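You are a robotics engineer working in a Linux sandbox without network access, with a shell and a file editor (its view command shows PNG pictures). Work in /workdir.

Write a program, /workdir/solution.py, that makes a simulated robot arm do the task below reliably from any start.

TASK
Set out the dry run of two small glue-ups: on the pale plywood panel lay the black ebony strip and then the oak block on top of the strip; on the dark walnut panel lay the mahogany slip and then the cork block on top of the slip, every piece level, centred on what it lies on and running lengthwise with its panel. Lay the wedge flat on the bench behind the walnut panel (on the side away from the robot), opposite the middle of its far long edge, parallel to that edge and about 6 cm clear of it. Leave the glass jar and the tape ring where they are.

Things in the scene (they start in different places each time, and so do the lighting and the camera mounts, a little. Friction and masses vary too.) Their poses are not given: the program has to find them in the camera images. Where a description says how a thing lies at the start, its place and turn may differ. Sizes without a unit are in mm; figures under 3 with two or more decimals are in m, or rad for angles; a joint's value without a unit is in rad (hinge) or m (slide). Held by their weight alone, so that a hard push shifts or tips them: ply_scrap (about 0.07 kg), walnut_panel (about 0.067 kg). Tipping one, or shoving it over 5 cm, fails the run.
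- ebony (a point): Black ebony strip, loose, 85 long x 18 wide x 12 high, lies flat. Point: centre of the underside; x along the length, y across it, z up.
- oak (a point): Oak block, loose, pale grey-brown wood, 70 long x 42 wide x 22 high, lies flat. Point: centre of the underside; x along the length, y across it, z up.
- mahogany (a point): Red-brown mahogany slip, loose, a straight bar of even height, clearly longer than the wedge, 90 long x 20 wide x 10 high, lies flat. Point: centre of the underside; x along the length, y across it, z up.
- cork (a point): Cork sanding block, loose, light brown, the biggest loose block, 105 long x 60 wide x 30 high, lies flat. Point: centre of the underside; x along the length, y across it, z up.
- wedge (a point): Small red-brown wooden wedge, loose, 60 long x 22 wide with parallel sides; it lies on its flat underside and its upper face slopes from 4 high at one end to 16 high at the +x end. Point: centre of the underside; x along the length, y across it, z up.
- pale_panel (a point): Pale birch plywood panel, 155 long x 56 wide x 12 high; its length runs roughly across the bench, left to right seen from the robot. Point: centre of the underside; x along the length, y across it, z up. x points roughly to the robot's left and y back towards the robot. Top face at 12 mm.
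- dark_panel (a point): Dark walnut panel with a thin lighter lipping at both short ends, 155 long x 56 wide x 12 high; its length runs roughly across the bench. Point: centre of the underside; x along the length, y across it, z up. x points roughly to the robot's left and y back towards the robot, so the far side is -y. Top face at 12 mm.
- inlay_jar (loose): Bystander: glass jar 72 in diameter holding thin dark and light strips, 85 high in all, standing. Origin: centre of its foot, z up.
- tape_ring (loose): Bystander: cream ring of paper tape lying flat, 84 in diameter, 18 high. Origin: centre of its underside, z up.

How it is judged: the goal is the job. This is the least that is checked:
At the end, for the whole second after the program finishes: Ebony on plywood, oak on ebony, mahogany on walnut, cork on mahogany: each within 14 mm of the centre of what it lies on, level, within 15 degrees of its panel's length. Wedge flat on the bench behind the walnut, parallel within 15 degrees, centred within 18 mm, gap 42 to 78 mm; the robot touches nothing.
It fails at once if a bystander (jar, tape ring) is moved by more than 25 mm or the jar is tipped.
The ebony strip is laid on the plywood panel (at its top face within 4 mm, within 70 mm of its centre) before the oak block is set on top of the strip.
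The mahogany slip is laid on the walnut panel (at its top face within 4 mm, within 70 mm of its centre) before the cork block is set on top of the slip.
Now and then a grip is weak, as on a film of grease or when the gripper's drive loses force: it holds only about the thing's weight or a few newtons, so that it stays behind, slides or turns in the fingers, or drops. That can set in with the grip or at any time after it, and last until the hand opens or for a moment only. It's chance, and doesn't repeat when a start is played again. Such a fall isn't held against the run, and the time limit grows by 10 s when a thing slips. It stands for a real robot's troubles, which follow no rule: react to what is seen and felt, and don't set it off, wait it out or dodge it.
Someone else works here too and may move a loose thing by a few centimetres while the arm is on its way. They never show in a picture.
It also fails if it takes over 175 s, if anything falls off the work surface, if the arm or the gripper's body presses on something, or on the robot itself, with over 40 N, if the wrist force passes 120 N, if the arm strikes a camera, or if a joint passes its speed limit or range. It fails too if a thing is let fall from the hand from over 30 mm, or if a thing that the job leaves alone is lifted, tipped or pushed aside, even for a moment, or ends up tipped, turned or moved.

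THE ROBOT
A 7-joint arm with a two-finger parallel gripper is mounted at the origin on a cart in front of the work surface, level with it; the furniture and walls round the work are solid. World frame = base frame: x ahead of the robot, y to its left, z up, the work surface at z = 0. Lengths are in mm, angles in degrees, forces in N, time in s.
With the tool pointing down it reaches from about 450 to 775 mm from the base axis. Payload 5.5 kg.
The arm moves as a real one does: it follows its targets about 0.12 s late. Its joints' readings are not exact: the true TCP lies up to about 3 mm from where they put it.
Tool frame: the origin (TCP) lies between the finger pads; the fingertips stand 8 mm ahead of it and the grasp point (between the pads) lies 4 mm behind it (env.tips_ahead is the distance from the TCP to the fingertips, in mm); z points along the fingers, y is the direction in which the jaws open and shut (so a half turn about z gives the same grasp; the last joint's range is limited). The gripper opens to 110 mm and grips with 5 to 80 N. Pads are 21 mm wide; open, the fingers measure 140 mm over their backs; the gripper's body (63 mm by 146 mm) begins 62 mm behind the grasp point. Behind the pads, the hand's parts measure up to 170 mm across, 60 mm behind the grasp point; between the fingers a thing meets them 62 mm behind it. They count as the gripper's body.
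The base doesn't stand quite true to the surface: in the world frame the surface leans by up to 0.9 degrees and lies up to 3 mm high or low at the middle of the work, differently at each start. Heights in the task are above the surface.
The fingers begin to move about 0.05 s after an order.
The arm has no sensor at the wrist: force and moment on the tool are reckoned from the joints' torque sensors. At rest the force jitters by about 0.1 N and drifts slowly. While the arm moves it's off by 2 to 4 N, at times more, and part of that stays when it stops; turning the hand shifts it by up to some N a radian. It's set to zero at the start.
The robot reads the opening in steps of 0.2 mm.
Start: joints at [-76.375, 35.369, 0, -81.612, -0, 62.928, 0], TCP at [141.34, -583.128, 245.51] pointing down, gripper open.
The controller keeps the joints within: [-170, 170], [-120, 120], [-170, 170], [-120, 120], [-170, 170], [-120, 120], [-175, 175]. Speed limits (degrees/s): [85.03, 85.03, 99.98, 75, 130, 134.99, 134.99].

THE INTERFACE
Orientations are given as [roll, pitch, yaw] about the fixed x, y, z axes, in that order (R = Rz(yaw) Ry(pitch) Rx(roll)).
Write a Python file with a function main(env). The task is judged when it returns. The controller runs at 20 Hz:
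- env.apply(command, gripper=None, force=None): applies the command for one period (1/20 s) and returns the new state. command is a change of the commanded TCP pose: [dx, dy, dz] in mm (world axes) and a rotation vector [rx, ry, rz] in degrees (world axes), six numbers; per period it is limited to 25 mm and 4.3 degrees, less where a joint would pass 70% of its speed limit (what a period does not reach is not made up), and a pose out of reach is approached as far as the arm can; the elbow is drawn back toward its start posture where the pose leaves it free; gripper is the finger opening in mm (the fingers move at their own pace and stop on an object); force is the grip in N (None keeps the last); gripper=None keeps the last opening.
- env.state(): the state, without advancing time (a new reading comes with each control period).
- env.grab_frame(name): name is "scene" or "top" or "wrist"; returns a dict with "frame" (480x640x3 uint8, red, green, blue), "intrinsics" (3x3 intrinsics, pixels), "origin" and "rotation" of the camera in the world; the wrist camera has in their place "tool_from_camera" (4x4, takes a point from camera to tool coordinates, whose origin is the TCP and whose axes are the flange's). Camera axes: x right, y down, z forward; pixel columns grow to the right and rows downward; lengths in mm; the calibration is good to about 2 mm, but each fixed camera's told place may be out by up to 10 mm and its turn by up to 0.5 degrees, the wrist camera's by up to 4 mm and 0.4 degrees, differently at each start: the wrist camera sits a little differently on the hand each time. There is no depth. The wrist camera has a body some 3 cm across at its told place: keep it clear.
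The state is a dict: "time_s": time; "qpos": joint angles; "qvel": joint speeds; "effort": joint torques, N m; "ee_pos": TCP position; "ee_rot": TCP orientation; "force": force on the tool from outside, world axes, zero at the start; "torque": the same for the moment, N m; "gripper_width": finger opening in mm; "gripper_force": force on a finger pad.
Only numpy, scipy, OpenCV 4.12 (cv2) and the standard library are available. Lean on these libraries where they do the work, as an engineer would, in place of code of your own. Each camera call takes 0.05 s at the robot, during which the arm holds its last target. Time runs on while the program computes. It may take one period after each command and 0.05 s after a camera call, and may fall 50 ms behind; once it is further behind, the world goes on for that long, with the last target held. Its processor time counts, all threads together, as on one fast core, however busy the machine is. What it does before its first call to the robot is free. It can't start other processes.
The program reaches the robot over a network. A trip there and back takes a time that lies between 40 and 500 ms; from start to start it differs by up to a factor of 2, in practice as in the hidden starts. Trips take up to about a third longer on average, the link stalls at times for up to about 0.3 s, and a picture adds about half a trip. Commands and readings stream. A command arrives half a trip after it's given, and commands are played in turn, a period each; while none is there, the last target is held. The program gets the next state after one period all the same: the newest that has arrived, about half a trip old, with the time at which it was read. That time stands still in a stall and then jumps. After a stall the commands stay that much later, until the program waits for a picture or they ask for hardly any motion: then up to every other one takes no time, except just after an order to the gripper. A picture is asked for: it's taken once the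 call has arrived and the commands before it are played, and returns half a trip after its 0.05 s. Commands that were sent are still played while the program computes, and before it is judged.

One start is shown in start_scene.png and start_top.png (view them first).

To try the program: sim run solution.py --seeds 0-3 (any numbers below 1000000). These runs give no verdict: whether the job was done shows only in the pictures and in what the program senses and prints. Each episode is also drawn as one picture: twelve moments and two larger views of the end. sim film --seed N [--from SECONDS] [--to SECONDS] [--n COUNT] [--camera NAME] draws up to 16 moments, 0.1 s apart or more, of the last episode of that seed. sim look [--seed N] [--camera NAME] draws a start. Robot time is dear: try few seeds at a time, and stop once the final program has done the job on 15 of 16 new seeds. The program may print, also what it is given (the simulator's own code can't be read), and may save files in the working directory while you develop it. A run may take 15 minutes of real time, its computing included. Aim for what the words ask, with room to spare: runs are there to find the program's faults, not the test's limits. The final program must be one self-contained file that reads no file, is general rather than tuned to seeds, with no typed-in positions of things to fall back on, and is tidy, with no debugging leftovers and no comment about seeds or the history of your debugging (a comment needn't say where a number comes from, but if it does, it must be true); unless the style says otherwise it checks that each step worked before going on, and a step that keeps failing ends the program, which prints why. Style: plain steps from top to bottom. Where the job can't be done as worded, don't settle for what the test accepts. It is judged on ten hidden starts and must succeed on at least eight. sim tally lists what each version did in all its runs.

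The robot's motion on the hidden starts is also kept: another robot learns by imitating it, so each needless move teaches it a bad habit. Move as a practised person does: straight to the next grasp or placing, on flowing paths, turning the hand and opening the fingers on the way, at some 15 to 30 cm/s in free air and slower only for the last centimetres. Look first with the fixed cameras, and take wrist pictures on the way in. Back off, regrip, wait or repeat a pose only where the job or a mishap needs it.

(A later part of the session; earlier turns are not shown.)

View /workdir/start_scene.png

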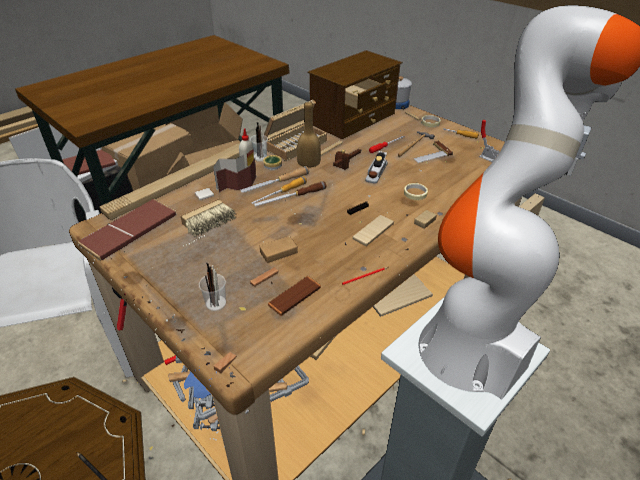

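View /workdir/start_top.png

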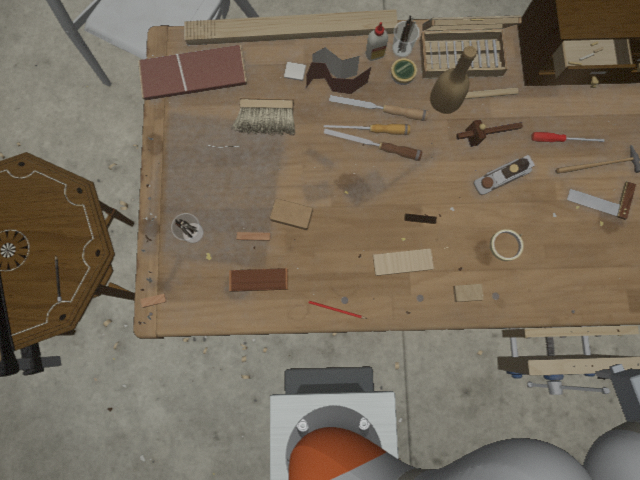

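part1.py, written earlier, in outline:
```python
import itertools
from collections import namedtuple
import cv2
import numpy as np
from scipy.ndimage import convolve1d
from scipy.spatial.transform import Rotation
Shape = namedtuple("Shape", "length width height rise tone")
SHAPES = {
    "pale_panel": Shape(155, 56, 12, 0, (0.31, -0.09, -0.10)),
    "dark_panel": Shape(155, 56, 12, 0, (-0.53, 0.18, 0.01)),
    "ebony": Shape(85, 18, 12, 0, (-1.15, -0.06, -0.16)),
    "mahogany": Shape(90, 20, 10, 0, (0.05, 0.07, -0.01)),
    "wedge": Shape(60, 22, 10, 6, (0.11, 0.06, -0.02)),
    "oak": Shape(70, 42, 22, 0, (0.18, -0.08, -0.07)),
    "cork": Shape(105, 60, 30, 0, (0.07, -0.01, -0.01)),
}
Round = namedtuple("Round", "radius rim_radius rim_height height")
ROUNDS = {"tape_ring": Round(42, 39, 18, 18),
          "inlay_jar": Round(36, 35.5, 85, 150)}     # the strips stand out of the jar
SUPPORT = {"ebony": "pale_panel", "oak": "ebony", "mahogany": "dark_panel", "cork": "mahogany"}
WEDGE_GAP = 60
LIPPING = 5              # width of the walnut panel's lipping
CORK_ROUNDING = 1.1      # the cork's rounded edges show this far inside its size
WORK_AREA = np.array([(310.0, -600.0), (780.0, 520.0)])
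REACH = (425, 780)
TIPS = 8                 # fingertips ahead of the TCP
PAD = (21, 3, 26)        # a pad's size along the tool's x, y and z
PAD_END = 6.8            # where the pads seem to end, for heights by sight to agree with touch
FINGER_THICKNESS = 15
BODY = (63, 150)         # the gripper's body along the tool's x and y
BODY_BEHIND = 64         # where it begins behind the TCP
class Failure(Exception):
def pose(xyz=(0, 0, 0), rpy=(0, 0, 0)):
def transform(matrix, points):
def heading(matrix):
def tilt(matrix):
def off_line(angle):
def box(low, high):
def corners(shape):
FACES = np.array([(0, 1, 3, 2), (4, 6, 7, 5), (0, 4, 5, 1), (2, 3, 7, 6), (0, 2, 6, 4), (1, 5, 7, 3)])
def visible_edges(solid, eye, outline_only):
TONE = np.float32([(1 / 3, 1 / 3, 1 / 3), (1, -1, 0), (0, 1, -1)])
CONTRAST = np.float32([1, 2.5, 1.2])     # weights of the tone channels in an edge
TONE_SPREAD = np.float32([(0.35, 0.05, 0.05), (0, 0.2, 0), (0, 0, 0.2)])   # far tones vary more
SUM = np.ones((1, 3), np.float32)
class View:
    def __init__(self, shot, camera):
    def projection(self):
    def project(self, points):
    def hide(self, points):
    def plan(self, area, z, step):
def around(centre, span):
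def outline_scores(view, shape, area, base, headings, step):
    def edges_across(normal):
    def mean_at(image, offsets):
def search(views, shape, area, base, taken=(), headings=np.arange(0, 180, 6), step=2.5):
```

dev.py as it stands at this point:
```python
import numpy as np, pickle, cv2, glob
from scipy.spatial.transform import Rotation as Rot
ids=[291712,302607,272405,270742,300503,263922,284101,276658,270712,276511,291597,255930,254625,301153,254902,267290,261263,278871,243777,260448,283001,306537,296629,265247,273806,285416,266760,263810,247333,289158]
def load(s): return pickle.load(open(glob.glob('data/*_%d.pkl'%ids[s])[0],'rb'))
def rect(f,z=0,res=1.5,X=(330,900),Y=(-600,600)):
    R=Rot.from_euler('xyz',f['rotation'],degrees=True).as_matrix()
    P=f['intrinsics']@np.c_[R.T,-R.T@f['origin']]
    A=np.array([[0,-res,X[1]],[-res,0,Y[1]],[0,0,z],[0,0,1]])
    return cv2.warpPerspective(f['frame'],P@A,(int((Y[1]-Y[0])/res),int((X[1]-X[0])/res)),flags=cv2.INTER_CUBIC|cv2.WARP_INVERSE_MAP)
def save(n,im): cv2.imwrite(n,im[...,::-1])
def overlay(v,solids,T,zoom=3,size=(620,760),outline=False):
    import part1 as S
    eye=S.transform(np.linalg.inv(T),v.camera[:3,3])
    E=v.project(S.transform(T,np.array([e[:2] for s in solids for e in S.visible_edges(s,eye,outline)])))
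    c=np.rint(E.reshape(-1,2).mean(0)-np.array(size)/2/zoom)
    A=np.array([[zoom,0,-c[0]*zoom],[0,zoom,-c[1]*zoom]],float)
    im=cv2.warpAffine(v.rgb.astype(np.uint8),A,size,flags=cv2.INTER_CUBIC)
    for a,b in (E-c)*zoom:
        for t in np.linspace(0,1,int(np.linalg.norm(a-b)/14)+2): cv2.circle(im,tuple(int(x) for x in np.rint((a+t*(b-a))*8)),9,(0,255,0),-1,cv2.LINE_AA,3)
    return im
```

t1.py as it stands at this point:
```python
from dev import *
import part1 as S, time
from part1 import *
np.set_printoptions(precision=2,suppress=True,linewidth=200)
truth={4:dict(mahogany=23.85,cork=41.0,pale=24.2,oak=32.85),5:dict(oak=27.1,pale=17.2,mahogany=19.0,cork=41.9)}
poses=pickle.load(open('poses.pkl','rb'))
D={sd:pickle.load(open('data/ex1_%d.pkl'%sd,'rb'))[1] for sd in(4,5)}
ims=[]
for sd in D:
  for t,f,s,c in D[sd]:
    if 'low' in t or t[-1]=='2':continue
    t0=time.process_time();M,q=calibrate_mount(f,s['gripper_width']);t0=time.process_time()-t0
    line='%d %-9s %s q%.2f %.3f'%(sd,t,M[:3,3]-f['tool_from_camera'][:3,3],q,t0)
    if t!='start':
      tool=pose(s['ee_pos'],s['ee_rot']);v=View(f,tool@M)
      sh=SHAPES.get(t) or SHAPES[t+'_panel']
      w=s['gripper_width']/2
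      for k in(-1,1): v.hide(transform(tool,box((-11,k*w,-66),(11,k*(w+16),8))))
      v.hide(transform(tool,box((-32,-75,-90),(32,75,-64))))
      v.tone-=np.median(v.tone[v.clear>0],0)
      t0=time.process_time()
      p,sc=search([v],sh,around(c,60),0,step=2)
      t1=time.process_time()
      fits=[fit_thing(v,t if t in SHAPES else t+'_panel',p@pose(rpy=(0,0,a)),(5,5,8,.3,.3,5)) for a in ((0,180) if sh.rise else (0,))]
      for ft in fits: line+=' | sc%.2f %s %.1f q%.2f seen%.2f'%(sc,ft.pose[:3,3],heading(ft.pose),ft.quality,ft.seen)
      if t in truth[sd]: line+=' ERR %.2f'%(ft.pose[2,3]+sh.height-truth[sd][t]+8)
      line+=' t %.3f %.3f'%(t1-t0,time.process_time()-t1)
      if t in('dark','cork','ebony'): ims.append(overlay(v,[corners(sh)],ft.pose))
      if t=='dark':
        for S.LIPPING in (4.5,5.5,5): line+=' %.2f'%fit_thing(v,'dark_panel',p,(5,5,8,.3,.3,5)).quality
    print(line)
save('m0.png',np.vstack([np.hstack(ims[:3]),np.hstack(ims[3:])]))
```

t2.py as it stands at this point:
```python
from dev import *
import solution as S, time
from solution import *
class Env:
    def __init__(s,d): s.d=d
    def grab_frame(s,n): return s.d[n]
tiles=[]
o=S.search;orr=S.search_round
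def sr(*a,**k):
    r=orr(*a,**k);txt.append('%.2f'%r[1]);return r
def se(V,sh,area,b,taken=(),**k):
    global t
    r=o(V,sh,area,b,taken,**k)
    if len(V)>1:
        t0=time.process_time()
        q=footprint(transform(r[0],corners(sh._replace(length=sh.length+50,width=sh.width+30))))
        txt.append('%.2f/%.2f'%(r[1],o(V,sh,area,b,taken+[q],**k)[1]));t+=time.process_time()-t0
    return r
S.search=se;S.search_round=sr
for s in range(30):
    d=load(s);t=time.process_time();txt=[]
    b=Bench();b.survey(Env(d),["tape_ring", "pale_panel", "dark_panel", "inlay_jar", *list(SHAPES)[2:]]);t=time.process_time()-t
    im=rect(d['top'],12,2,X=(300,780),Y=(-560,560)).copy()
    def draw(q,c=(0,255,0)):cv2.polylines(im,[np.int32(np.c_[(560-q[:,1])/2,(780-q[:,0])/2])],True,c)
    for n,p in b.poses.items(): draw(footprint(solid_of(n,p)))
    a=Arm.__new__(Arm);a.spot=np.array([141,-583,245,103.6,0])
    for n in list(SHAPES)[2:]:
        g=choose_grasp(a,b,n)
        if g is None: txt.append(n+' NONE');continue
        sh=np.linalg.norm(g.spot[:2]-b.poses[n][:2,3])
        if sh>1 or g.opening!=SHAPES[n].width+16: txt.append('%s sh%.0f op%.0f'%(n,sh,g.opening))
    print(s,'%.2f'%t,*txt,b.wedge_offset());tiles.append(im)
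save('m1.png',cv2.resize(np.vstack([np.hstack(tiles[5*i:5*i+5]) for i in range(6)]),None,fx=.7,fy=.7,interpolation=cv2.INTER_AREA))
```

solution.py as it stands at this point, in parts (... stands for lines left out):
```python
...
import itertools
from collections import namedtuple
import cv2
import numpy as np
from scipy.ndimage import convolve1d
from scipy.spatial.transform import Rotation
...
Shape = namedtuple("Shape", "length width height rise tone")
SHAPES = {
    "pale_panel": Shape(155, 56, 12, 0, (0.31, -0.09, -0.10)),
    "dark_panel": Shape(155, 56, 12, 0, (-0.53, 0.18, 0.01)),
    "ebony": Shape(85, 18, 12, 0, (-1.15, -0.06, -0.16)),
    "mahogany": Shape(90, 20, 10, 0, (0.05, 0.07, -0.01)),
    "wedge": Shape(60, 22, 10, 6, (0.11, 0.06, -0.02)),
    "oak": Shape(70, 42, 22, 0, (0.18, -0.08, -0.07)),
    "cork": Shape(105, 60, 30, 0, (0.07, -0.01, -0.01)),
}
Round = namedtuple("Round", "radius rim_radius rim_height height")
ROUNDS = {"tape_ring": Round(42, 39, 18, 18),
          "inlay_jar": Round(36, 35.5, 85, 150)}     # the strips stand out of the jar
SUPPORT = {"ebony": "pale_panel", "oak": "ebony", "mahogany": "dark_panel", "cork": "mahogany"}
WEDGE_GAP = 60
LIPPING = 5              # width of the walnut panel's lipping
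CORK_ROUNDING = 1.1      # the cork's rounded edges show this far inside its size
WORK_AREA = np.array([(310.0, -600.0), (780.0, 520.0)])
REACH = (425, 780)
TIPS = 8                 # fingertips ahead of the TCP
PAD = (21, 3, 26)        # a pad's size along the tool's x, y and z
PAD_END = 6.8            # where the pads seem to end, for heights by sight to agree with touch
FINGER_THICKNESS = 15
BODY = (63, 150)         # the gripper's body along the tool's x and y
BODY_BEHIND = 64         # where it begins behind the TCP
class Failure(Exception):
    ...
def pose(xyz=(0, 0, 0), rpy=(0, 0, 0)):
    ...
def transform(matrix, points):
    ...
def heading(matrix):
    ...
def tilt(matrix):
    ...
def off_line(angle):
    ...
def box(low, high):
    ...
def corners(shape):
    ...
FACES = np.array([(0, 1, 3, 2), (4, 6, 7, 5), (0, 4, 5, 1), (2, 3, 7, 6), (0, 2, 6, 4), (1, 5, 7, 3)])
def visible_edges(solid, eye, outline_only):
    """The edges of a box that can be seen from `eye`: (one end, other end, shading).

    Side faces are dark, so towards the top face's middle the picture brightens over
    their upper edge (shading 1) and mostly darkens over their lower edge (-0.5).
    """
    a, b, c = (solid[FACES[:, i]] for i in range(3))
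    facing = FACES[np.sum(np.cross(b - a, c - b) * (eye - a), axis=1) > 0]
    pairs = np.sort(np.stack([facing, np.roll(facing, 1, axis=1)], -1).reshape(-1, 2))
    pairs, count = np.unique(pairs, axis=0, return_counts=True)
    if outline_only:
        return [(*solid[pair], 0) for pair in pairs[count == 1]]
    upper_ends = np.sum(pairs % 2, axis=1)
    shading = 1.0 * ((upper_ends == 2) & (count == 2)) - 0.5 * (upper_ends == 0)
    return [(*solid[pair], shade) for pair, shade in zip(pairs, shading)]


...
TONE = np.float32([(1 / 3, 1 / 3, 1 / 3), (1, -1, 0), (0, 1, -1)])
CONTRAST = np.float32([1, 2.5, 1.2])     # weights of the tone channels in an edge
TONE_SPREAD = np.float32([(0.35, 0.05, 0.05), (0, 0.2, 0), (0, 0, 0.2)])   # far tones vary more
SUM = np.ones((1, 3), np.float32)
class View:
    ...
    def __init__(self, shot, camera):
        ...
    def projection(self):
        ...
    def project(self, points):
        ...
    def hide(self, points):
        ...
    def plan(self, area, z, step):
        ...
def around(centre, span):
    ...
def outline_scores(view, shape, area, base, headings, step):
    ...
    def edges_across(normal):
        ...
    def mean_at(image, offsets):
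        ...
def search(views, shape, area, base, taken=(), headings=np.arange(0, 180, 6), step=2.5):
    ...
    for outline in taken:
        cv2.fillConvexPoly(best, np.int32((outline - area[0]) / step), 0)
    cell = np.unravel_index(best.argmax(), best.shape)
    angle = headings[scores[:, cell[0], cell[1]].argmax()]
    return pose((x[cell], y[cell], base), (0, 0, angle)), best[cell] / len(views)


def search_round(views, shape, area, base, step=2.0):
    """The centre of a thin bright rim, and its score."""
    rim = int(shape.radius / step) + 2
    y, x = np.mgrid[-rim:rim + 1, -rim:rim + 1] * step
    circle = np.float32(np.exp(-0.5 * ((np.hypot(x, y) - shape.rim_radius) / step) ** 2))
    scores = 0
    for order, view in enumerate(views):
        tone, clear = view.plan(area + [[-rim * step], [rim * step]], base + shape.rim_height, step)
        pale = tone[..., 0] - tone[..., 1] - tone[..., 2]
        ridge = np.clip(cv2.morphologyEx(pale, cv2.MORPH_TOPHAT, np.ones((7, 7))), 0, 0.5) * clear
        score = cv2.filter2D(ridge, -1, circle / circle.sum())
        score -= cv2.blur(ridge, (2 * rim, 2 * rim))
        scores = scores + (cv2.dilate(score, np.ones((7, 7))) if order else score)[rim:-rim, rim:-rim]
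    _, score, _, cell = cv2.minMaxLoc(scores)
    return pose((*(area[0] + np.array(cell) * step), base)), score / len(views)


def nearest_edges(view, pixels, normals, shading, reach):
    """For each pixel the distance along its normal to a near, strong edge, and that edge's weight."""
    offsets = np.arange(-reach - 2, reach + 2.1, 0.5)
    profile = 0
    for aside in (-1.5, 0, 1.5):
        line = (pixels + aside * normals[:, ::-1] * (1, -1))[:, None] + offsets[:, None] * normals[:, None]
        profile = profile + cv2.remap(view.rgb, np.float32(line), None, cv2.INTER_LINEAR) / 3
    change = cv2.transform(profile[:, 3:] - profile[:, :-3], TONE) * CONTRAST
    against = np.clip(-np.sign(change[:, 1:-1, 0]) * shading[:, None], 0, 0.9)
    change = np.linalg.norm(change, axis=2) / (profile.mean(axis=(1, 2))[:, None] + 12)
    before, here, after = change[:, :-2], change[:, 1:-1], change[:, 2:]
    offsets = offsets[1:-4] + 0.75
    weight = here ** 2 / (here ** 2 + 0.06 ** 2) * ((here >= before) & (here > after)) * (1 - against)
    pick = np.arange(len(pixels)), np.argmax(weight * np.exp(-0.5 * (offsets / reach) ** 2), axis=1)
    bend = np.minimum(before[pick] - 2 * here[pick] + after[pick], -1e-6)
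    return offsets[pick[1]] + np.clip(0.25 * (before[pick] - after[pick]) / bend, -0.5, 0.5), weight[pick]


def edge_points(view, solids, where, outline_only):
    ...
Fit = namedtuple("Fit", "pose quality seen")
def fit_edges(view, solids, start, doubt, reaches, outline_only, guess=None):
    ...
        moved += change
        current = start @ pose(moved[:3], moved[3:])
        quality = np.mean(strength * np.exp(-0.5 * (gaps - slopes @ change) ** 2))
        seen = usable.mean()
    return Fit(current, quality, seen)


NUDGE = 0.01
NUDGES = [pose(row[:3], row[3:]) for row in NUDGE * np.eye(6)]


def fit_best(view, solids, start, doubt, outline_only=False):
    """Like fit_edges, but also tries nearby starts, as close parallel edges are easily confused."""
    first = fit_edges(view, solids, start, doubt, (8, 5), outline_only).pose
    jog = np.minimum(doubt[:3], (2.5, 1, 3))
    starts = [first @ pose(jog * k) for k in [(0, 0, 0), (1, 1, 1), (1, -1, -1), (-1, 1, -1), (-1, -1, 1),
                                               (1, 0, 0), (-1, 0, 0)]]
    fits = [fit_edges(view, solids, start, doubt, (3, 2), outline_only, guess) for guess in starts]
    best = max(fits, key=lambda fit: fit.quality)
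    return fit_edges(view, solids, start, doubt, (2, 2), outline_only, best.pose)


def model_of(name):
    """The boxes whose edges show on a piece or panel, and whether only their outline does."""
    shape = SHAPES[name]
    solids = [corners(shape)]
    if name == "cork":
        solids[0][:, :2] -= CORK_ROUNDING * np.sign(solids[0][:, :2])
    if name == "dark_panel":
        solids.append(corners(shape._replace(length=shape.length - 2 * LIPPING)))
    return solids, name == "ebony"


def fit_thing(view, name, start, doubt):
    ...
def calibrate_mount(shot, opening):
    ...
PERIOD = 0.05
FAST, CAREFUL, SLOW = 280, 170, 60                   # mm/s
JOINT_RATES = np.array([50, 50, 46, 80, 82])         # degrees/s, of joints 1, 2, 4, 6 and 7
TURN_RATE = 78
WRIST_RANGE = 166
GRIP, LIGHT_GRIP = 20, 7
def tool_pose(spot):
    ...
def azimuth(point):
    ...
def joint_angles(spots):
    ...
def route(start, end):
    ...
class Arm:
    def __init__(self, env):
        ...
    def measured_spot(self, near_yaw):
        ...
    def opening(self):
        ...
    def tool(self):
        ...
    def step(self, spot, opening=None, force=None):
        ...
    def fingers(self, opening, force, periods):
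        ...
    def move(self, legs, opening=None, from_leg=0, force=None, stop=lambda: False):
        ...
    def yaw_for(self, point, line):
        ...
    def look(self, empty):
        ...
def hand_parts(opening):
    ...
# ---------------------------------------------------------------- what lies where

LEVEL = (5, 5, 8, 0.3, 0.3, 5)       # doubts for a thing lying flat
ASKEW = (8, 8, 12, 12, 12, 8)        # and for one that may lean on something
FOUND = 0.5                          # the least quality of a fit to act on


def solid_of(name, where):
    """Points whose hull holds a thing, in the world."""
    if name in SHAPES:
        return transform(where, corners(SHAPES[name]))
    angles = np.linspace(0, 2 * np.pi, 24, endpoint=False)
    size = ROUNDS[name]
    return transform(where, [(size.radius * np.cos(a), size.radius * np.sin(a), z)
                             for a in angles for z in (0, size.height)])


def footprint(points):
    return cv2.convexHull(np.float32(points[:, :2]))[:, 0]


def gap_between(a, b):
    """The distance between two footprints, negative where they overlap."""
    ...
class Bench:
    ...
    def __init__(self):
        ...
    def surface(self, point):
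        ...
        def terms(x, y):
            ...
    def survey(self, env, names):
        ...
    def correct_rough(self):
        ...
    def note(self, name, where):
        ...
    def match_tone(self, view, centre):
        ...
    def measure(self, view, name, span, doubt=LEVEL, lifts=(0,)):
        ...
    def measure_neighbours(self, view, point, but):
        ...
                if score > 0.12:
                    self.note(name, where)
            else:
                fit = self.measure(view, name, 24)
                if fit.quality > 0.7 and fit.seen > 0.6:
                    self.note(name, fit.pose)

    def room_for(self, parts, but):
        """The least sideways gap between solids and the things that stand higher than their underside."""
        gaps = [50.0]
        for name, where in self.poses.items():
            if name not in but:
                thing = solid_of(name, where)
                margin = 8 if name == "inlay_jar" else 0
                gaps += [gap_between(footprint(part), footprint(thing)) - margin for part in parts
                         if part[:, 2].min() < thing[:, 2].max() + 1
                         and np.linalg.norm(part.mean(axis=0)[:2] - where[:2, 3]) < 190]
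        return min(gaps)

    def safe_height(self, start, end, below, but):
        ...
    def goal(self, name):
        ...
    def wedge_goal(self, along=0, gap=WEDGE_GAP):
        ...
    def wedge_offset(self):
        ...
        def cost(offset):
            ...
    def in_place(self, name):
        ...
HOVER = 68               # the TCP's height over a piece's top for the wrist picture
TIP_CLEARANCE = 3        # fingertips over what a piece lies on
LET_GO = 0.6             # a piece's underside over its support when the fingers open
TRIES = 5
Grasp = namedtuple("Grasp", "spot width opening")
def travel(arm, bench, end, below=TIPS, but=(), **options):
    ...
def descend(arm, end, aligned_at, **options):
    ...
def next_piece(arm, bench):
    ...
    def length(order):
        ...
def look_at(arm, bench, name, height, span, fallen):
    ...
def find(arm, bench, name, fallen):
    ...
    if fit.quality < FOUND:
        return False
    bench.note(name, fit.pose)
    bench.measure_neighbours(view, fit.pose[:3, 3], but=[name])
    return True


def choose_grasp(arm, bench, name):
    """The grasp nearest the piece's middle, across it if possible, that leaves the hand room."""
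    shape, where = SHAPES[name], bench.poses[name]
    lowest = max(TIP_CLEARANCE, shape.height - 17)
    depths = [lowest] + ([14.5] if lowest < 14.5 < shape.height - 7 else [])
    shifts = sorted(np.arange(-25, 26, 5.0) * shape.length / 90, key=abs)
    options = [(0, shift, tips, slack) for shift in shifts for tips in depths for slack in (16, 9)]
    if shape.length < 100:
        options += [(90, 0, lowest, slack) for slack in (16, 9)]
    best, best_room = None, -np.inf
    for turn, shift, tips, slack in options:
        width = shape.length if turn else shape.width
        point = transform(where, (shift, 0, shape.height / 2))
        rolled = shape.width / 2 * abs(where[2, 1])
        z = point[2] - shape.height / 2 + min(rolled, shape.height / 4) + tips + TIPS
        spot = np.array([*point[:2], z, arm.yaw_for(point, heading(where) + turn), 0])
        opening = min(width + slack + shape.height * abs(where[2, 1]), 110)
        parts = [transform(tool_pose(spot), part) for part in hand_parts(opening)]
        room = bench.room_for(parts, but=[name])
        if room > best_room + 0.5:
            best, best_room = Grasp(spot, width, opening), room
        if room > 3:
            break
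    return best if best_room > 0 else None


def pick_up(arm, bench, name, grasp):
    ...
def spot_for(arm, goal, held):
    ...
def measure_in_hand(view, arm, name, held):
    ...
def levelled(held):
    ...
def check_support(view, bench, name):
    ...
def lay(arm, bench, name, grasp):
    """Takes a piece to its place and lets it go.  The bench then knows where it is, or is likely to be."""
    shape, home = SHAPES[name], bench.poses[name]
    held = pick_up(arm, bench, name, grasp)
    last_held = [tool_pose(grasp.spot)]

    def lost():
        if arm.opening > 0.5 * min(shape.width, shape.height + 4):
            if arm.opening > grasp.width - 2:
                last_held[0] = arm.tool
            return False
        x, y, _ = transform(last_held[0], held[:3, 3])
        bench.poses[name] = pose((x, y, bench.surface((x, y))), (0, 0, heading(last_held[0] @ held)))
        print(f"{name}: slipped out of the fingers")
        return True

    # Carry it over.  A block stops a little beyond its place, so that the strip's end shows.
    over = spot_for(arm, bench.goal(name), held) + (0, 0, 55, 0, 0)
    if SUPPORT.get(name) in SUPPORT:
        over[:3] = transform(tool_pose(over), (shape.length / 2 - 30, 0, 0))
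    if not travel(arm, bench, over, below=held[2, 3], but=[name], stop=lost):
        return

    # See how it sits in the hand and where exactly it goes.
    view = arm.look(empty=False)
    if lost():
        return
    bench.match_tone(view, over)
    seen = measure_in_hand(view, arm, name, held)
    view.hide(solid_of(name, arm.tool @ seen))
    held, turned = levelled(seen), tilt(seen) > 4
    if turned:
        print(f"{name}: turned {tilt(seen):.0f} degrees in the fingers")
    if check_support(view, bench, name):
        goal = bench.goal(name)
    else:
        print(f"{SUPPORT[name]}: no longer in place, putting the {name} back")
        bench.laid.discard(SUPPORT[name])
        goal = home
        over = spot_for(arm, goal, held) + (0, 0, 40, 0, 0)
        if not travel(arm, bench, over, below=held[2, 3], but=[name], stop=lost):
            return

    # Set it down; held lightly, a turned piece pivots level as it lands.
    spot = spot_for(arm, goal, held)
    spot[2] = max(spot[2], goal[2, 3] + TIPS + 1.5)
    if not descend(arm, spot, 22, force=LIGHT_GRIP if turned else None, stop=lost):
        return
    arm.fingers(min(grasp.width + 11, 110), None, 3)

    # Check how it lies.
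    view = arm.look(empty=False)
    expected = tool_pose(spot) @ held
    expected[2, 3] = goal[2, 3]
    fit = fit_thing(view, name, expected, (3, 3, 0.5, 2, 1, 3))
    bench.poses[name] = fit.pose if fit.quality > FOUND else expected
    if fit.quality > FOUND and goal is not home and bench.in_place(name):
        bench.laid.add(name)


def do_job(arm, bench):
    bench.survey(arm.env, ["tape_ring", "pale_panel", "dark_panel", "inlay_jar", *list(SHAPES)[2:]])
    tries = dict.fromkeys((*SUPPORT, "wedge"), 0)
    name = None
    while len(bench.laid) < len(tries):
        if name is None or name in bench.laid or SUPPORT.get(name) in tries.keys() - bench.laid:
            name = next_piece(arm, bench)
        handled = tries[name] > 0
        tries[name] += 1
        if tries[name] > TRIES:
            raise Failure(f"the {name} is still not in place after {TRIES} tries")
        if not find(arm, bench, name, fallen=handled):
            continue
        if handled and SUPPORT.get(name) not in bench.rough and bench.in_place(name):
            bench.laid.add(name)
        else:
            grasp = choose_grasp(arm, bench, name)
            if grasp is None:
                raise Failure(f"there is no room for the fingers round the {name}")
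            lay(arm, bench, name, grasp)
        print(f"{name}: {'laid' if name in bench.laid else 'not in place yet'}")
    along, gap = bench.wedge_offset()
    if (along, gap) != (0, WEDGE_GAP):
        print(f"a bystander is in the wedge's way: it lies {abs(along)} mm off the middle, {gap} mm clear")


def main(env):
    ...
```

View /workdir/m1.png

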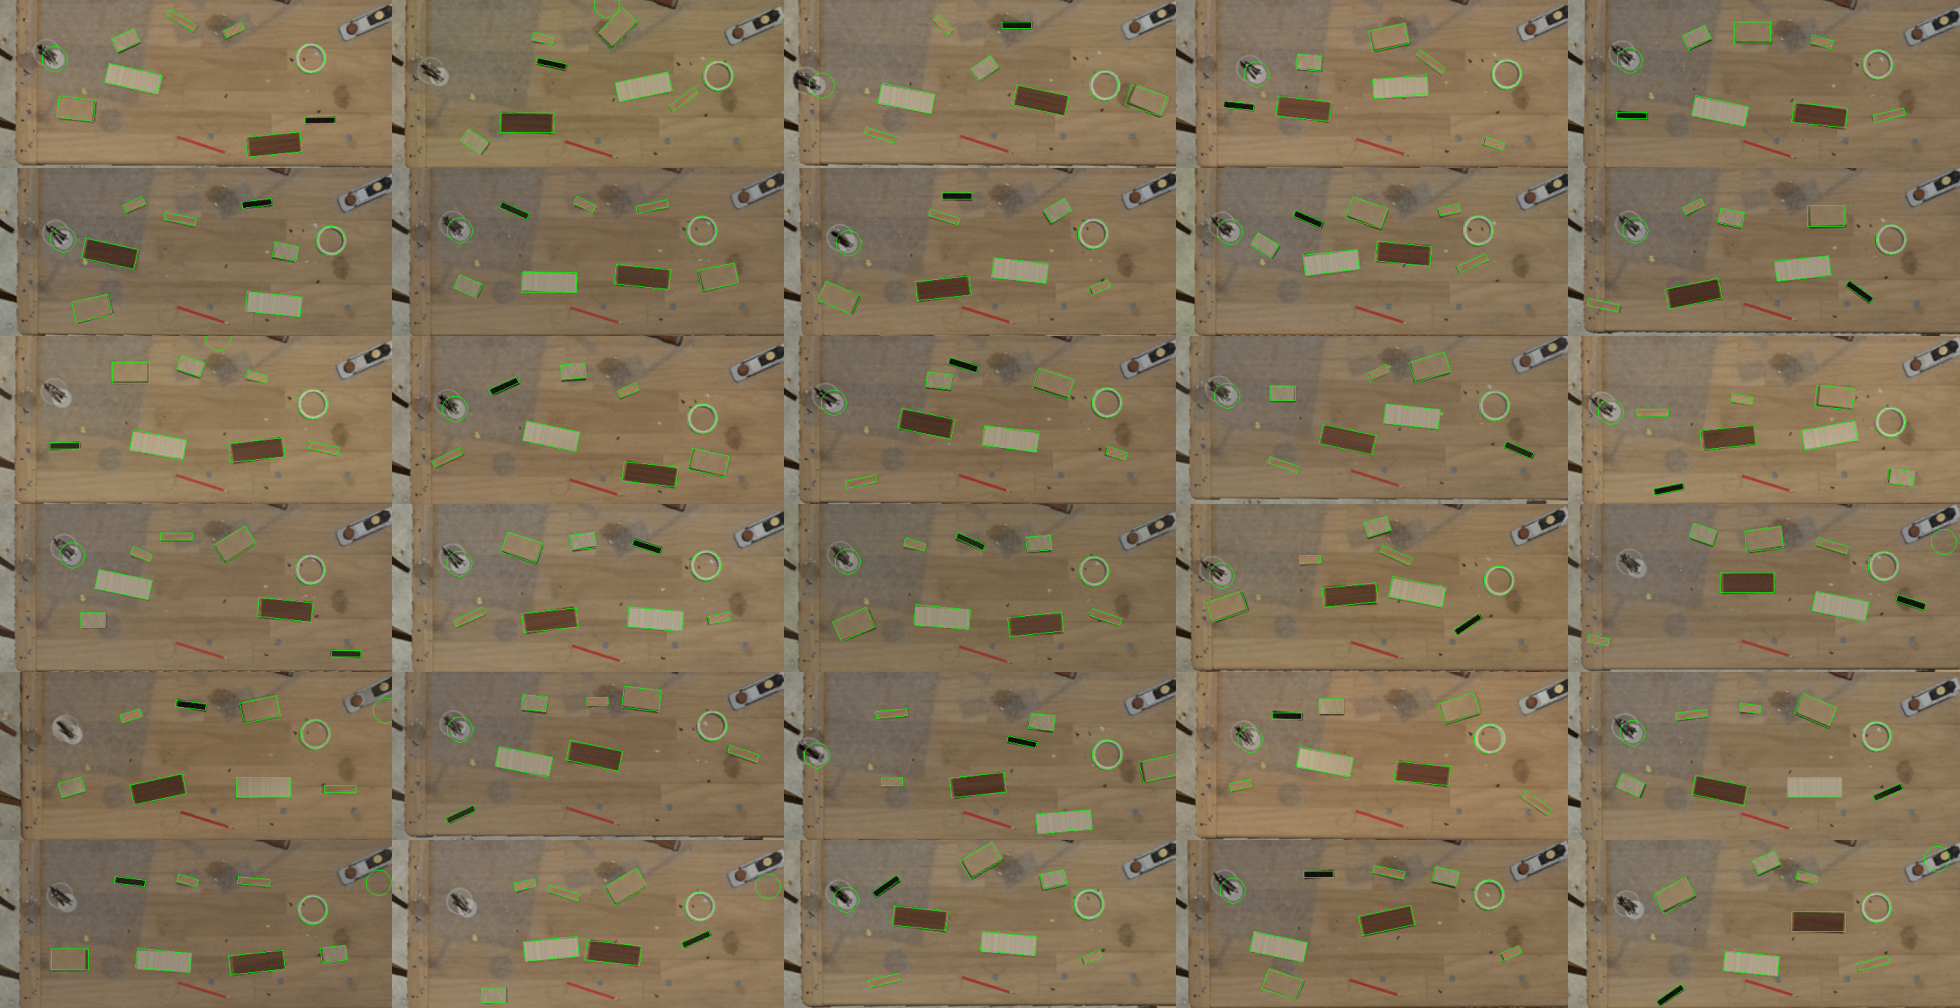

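```bash
cd /workdir; cat > ed.py <<'E'
s=open('solution.py').read()
def rep(a,b):
    global s
    assert s.count(a)==1,(s.count(a),a)
    s=s.replace(a,b)
def between(a,b,new):
    global s
    i=s.index(a);j=s.index(b,i);s=s[:i]+new+s[j:]
def done(): open('solution.py','w').write(s)
E
python3 - <<'E'
from ed import *
between('Round = namedtuple','SUPPORT =','''# `rims` are the (radius, height) of pale circles to know a bystander by.
Round = namedtuple("Round", "radius height rims")
ROUNDS = {"tape_ring": Round(42, 18, [(39, 18)]), "inlay_jar": Round(36, 85, [(35.5, 85), (23, 2)])}
JAR_STRIPS = Round(20, 150, [])          # they stand out of the jar
''')
between('def search_round','def nearest_edges','''def search_round(views, shape, area, base, step=2.0):
    """The centre of a bystander's pale rims, and its score."""
    rim = int(shape.radius / step) + 2
    y, x = np.mgrid[-rim:rim + 1, -rim:rim + 1] * step
    scores = []
    for (order, view), (radius, height) in itertools.product(enumerate(views), shape.rims):
        circle = np.float32(np.exp(-0.5 * ((np.hypot(x, y) - radius) / step) ** 2))
        tone, clear = view.plan(area + [[-rim * step], [rim * step]], base + height, step)
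        pale = tone[..., 0] - tone[..., 1] - tone[..., 2]
        ridge = np.clip(cv2.morphologyEx(pale, cv2.MORPH_TOPHAT, np.ones((13, 13))), 0, 0.5) * clear
        score = cv2.filter2D(ridge, -1, circle / circle.sum()) - cv2.blur(ridge, (2 * rim, 2 * rim))
        scores.append((cv2.dilate(score, np.ones((7, 7))) if order else score)[rim:-rim, rim:-rim])
    _, score, _, cell = cv2.minMaxLoc(np.mean(scores, axis=0))
    return pose((*(area[0] + np.array(cell) * step), base)), score


''')
rep('''        solids.append(corners(shape._replace(length=shape.length - 2 * LIPPING)))
''','''        x, y = shape.length / 2 - LIPPING, shape.width / 2
        solids.append(box((-x, -y, shape.height), (x, y, shape.height)))
''')
rep("- 0.5 * (upper_ends == 0)","- 0.2 * (upper_ends == 0)");rep("edge (-0.5)","edge (-0.2)")
between('def solid_of','def footprint','''def cylinder(size):
    return [(size.radius * np.cos(angle), size.radius * np.sin(angle), z)
            for angle in np.radians(range(0, 360, 15)) for z in (0, size.height)]


def solid_of(name, where):
    """Points whose hull holds a thing, in the world."""
    return transform(where, corners(SHAPES[name]) if name in SHAPES else cylinder(ROUNDS[name]))


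''')
between('    def room_for','    def goal','''    def obstacles(self, but):
        """The solids on the bench; the jar is widened, as only the fixed cameras place it."""
        solids = [solid_of(name, where) for name, where in self.poses.items() if name not in (*but, "inlay_jar")]
        return solids + [transform(self.poses["inlay_jar"], cylinder(size._replace(radius=size.radius + 5)))
                         for size in (ROUNDS["inlay_jar"], JAR_STRIPS)]

    def room_for(self, parts, but):
        """The least sideways gap between solids and the things that stand higher than their underside."""
        return min((gap_between(footprint(part), footprint(thing))
                    for thing in self.obstacles(but) for part in parts
                    if part[:, 2].min() < thing[:, 2].max() + 1
                    and np.linalg.norm((part.mean(axis=0) - thing.mean(axis=0))[:2]) < 180), default=50)

    def safe_height(self, start, end, below, but):
        """The TCP height at which the hand, with `below` mm under the TCP, clears all on its way."""
        way = route(start, end)[:, :2]
        height = max(self.surface(start), self.surface(end)) + below + 25
        for thing in self.obstacles(but):
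            distance = np.linalg.norm(way[:, None] - thing[:, :2], axis=2).min()
            top = thing[:, 2].max()
            if distance < (85 if top < 70 else 55):
                height = max(height, top + below + 18)
            elif distance < 95:
                height = max(height, top - BODY_BEHIND + 10)
        return height

''')
rep("depths = [lowest] + ([14.5] if lowest < 14.5 < shape.height - 7 else [])","depths = [tips for tips in (lowest, 14.5, 20) if tips == lowest or tips < shape.height - 7]")
done()
E
sed -i 's/import part1 as S/import solution as S/; s/from part1 import/from solution import/' t1.py dev.py; OMP_NUM_THREADS=1 python3 t1.py | grep -e dark -e pale -e cork -e maho | cut -c1-12,50-
sed -i "s/r=orr(\*a,\*\*k);txt.append('%.2f'%r\[1\])/r=orr(*a,**k);txt.append('%.2f'%r[1]+str(r[0][:2,3]))/" t2.py;  OMP_NUM_THREADS=1 python3 t2.py
```

```text
4 mahogany  .76 [ 464.98 -362.42    5.61] 100.2 q0.91 seen1.00 ERR -0.24 t 0.010 0.027
4 dark      .61 [ 459.34 -161.69    4.91] 81.5 q0.68 seen0.71 t 0.011 0.033 0.68 0.68 0.68
4 cork      .62 [698.56  27.02   4.  ] 89.9 q0.67 seen0.82 ERR 1.00 t 0.010 0.029
4 pale      .72 [468.79 121.21   4.38] 78.9 q0.88 seen0.74 ERR 0.18 t 0.011 0.022
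5 pale      .72 [ 393.42 -225.39   -2.67] 84.0 q0.93 seen0.68 ERR 0.13 t 0.013 0.022
5 mahogany  .76 [635.2   51.24   2.54] 77.5 q0.84 seen1.00 ERR 1.54 t 0.010 0.026
5 dark      .72 [532.22 248.32   2.5 ] 76.9 q0.86 seen0.70 t 0.011 0.032 0.85 0.81 0.86
5 cork      .34 [374.62 297.5    3.39] 105.3 q0.67 seen0.76 ERR -0.51 t 0.010 0.022
0 0.90 0.25[ 614. -326.] 0.86/0.38 0.87/0.29 0.14[612. 406.] 0.73/0.37 0.72/0.43 0.70/0.38 0.78/0.33 0.71/0.48 (0, 60)
1 0.84 0.28[ 564. -370.] 0.83/0.33 0.71/0.32 0.14[564. 428.] 0.61/0.34 0.61/0.44 0.67/0.41 0.81/0.32 0.64/0.48 (0, 60)
2 0.87 0.23[ 536. -354.] 0.80/0.36 0.79/0.30 0.10[536. 472.] 0.61/0.35 0.71/0.45 0.65/0.38 0.78/0.33 0.60/0.56 (0, 60)
3 0.89 0.29[ 568. -384.] 0.78/0.33 0.79/0.30 0.15[568. 332.] 0.61/0.38 0.68/0.45 0.63/0.36 0.80/0.33 0.78/0.45 ebony sh0 op101 (0, 60)
4 0.82 0.28[ 596. -324.] 0.85/0.33 0.85/0.32 0.15[610. 386.] 0.82/0.34 0.74/0.47 0.69/0.35 0.79/0.32 0.67/0.45 (0, 60)
5 0.84 0.30[ 572. -384.] 0.84/0.35 0.80/0.30 0.15[576. 380.] 0.64/0.32 0.72/0.41 0.70/0.36 0.82/0.31 0.71/0.48 (0, 60)
6 0.85 0.28[ 600. -324.] 0.79/0.34 0.75/0.30 0.15[602. 366.] 0.73/0.34 0.71/0.45 0.73/0.37 0.81/0.32 0.72/0.45 (0, 60)
7 0.83 0.29[ 592. -322.] 0.86/0.33 0.85/0.32 0.13[566. 376.] 0.85/0.36 0.73/0.48 0.63/0.34 0.84/0.33 0.70/0.48 (0, 60)
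8 0.83 0.29[ 602. -302.] 0.85/0.39 0.80/0.31 0.15[600. 408.] 0.85/0.38 0.71/0.45 0.61/0.39 0.82/0.35 0.69/0.47 (0, 60)
9 0.80 0.29[ 576. -362.] 0.84/0.33 0.72/0.31 0.15[602. 368.] 0.65/0.33 0.73/0.40 0.72/0.37 0.83/0.33 0.70/0.44 (0, 60)
10 0.78 0.27[ 586. -332.] 0.80/0.33 0.81/0.29 0.13[604. 384.] 0.79/0.31 0.71/0.44 0.63/0.36 0.77/0.35 0.73/0.46 (0, 60)
11 0.80 0.26[ 544. -326.] 0.86/0.36 0.78/0.30 0.13[572. 380.] 0.60/0.34 0.77/0.46 0.64/0.36 0.75/0.34 0.66/0.46 (0, 60)
12 0.82 0.28[ 590. -362.] 0.85/0.34 0.78/0.31 0.15[590. 418.] 0.78/0.37 0.75/0.46 0.63/0.35 0.71/0.33 0.66/0.47 (0, 60)
13 0.84 0.28[ 580. -348.] 0.85/0.33 0.79/0.29 0.14[612. 414.] 0.56/0.34 0.71/0.39 0.65/0.36 0.83/0.33 0.68/0.47 (0, 60)
14 0.85 0.29[ 534. -360.] 0.81/0.34 0.85/0.37 0.13[566. 438.] 0.73/0.34 0.78/0.44 0.67/0.35 0.70/0.32 0.61/0.47 (0, 60)
15 0.85 0.28[ 592. -326.] 0.83/0.46 0.72/0.32 0.13[636. 356.] 0.47/0.31 0.73/0.46 0.72/0.38 0.83/0.33 0.74/0.50 (12, 50)
16 0.86 0.30[ 604. -336.] 0.80/0.36 0.74/0.29 0.14[610. 366.] 0.65/0.37 0.76/0.44 0.62/0.37 0.79/0.33 0.72/0.48 (0, 60)
17 0.84 0.28[ 588. -324.] 0.82/0.35 0.73/0.28 0.15[618. 378.] 0.57/0.32 0.67/0.43 0.71/0.36 0.82/0.32 0.73/0.49 (0, 60)
18 0.80 0.28[ 560. -362.] 0.82/0.34 0.81/0.33 0.12[576. 432.] 0.71/0.35 0.74/0.50 0.70/0.37 0.76/0.33 0.74/0.46 cork NONE (0, 60)
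19 0.80 0.28[ 602. -342.] 0.87/0.36 0.72/0.30 0.13[596. 364.] 0.62/0.32 0.66/0.54 0.65/0.37 0.79/0.35 0.72/0.45 (0, 60)
20 0.84 0.27[ 602. -340.] 0.79/0.35 0.84/0.30 0.13[602. 354.] 0.62/0.31 0.65/0.42 0.73/0.34 0.76/0.31 0.69/0.45 (0, 60)
21 0.84 0.29[ 626. -354.] 0.81/0.37 0.76/0.30 0.15[616. 368.] 0.57/0.39 0.70/0.42 0.70/0.34 0.79/0.32 0.68/0.47 (0, 60)
22 0.85 0.29[ 544. -362.] 0.87/0.37 0.82/0.33 0.15[542. 464.] 0.75/0.40 0.79/0.44 0.69/0.35 0.85/0.32 0.68/0.48 (0, 60)
23 0.84 0.25[ 590. -334.] 0.81/0.40 0.85/0.29 0.13[586. 348.] 0.65/0.36 0.58/0.52 0.70/0.35 0.77/0.35 0.59/0.46 (0, 60)
24 0.83 0.28[ 596. -320.] 0.83/0.34 0.74/0.30 0.15[606. 376.] 0.56/0.33 0.74/0.46 0.68/0.36 0.80/0.32 0.66/0.46 (0, 60)
25 0.79 0.28[ 580. -332.] 0.79/0.35 0.72/0.31 0.14[604. 370.] 0.61/0.34 0.70/0.45 0.71/0.36 0.83/0.32 0.71/0.53 (0, 60)
26 0.83 0.26[ 590. -318.] 0.85/0.33 0.73/0.33 0.13[586. 348.] 0.55/0.31 0.67/0.42 0.70/0.39 0.80/0.34 0.73/0.44 (0, 60)
27 0.85 0.29[ 596. -310.] 0.83/0.35 0.79/0.30 0.15[610. 382.] 0.64/0.34 0.75/0.45 0.64/0.37 0.82/0.32 0.69/0.47 (0, 60)
28 0.87 0.26[ 624. -332.] 0.85/0.37 0.85/0.35 0.14[636. 400.] 0.83/0.35 0.79/0.44 0.65/0.35 0.83/0.33 0.57/0.49 (0, 60)
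29 0.85 0.28[ 586. -320.] 0.85/0.38 0.73/0.32 0.12[582. 376.] 0.62/0.34 0.67/0.46 0.63/0.43 0.82/0.32 0.77/0.44 (0, 60)
```

```bash
cd /workdir; python3 - <<'E'
from ed import *
between("    starts = [first @ pose(jog","    fits = [fit_edges(view, solids, start, doubt, (3, 2)",'''    starts = [first @ pose(jog * k) for k in JOGS]
''')
rep("NUDGE = 0.01\n","JOGS = [(0, 0, 0), (1, 1, 1), (1, -1, -1), (-1, 1, -1), (-1, -1, 1), (1, 0, 0), (-1, 0, 0), (2, 0, 0), (-2, 0, 0)]\nNUDGE = 0.01\n")
between('    def obstacles','        return min((gap','''    def obstacles(self, but, wary=True):
        """The solids on the bench.  If wary, the jar has a margin and its strips count too."""
        solids = [solid_of(name, where) for name, where in self.poses.items() if name not in but]
        return solids + [transform(self.poses["inlay_jar"], cylinder(size._replace(radius=size.radius + 5)))
                         for size in (ROUNDS["inlay_jar"], JAR_STRIPS) if wary]

    def room_for(self, parts, but, wary=True):
        """The least sideways gap between solids and the things that stand higher than their underside."""
''')
rep("for thing in self.obstacles(but) for part in parts","for thing in self.obstacles(but, wary) for part in parts")
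rep("def choose_grasp(arm, bench, name):","def choose_grasp(arm, bench, name, wary=True):")
rep("room = bench.room_for(parts, but=[name])","room = bench.room_for(parts, [name], wary)")
rep("np.arange(-25, 26, 5.0) * shape.length / 90","np.linspace(-0.33, 0.33, 11) * shape.length")
rep("grasp = choose_grasp(arm, bench, name)\n","grasp = choose_grasp(arm, bench, name) or choose_grasp(arm, bench, name, wary=False)\n")
rep("force=LIGHT_GRIP if turned else None","force=LIGHT_GRIP")
done()
E
cat > hook.py <<'E'

# ---- dev logging
import pickle as _pk
_main=main
def main(env):
    log=[];fits=[]
    class W:
        tips_ahead=env.tips_ahead
        def state(s): r=env.state();log.append(('state',r));return r
        def apply(s,c,gripper=None,force=None): r=env.apply(c,gripper=gripper,force=force);log.append(('apply',r,np.array(c),gripper,force));return r
        def grab_frame(s,n): r=env.grab_frame(n);log.append(('frame',r,n));return r
    g=globals();fb=g['fit_best'];pr=print
    def fit_best2(view,solids,start,doubt,outline_only=False):
        r=fb(view,solids,start,doubt,outline_only)
        fits.append((max(i for i,l in enumerate(log) if l[0]=='frame'),view.camera.copy(),solids,start,doubt,outline_only,tuple(r)));return r
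    g['fit_best']=fit_best2
    g['print']=lambda *a: pr('%.1f'%env.state()['time_s'],*a)
    try: _main(W())
    finally:
        end=[env.grab_frame(c) for c in('top','scene')]
        k=int(log[1][1]['origin'][0]*1000);pr('LOG',k,env.tips_ahead)
        _pk.dump((log,fits,end),open('data/r_%d.pkl'%k,'wb'))
E
cat > go.sh <<'E'
cat solution.py ${2:-} hook.py > dbg.py; sim run dbg.py --seeds $1
E
cat > an.py <<'E'
from dev import *
import sys
from solution import *
np.set_printoptions(precision=1,suppress=True,linewidth=200)
log,fits,end=pickle.load(open('data/r_%s.pkl'%sys.argv[1],'rb'))
ims={}
def nm(s):
    d=np.linalg.norm(s[0][4]-s[0][0])
    if len(s)==2 and d<30: return 'pads'
    if len(s)==2: return 'dark'
    return min(SHAPES,key=lambda n:abs(SHAPES[n].length-d))
for i,cam,solids,start,doubt,oo,(T,q,seen) in fits:
    st=log[i+1][1];n=nm(solids);rel=np.linalg.inv(start)@T
    print('%5.1f %-10s'%(st['time_s'],n),'hand' if doubt[1]==.5 else '    ',T[:3,3],'%.1f'%heading(T),'d',rel[:3,3],Rot.from_matrix(rel[:3,:3]).as_euler('xyz',degrees=True),'q%.2f seen%.2f w%.1f'%(q,seen,st['gripper_width']))
    v=View(log[i][1],cam);im=ims.setdefault(i,log[i][1]['frame'].copy())
    for a,b in v.project(transform(T,np.array([e[:2] for s in solids for e in visible_edges(s,transform(np.linalg.inv(T),cam[:3,3]),oo)]))):
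        for t in np.linspace(0,1,int(np.linalg.norm(a-b)/7)+2): cv2.circle(im,tuple(int(x) for x in np.rint((a+t*(b-a))*8)),8,(0,255,0),-1,cv2.LINE_AA,3)
L=[]
for i,l in enumerate(log):
    if l[0]=='frame' and l[2]=='wrist':
        im=ims.get(i,l[1]['frame'].copy())[40:430,90:470].copy();cv2.putText(im,'%.1f'%log[i+1][1]['time_s'],(0,20),0,.7,(255,255,255),2);L.append(im)
while len(L)%5:L.append(L[0]*0)
save('m0.png',np.vstack([np.hstack(L[k:k+5]) for k in range(0,len(L),5)]))
E
bash go.sh 4-5
```

```text
seed 4: ran (34.15 s, 1.26 s of it while the program computed)
  peaks (forces smoothed over 0.04 s; joint_speed as a share of its limit): {'wrist_N': 4.91, 'joint_speed': 0.61}
  printed:
    7.3 mahogany: laid
    14.0 ebony: laid
    20.0 oak: laid
    26.1 cork: laid
    31.5 wedge: laid
    31.5 done
    LOG 300503 8.0
seed 5: ran (36.72 s, 1.34 s of it while the program computed)
  peaks (forces smoothed over 0.04 s; joint_speed as a share of its limit): {'wrist_N': 13.28, 'joint_speed': 0.61}
  printed:
    8.6 ebony: laid
    13.5 oak: laid
    19.4 mahogany: laid
    22.4 cork: slipped out of the fingers
    22.5 cork: not in place yet
    24.5 cork: slipped out of the fingers
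    24.6 cork: not in place yet
    29.3 cork: laid
    34.2 wedge: laid
    34.2 done
    LOG 263922 8.0
seed 4 drawn, picture: /workdir/pics/film_34_4.png
seed 5 drawn, picture: /workdir/pics/film_34_5.png
2 run
```

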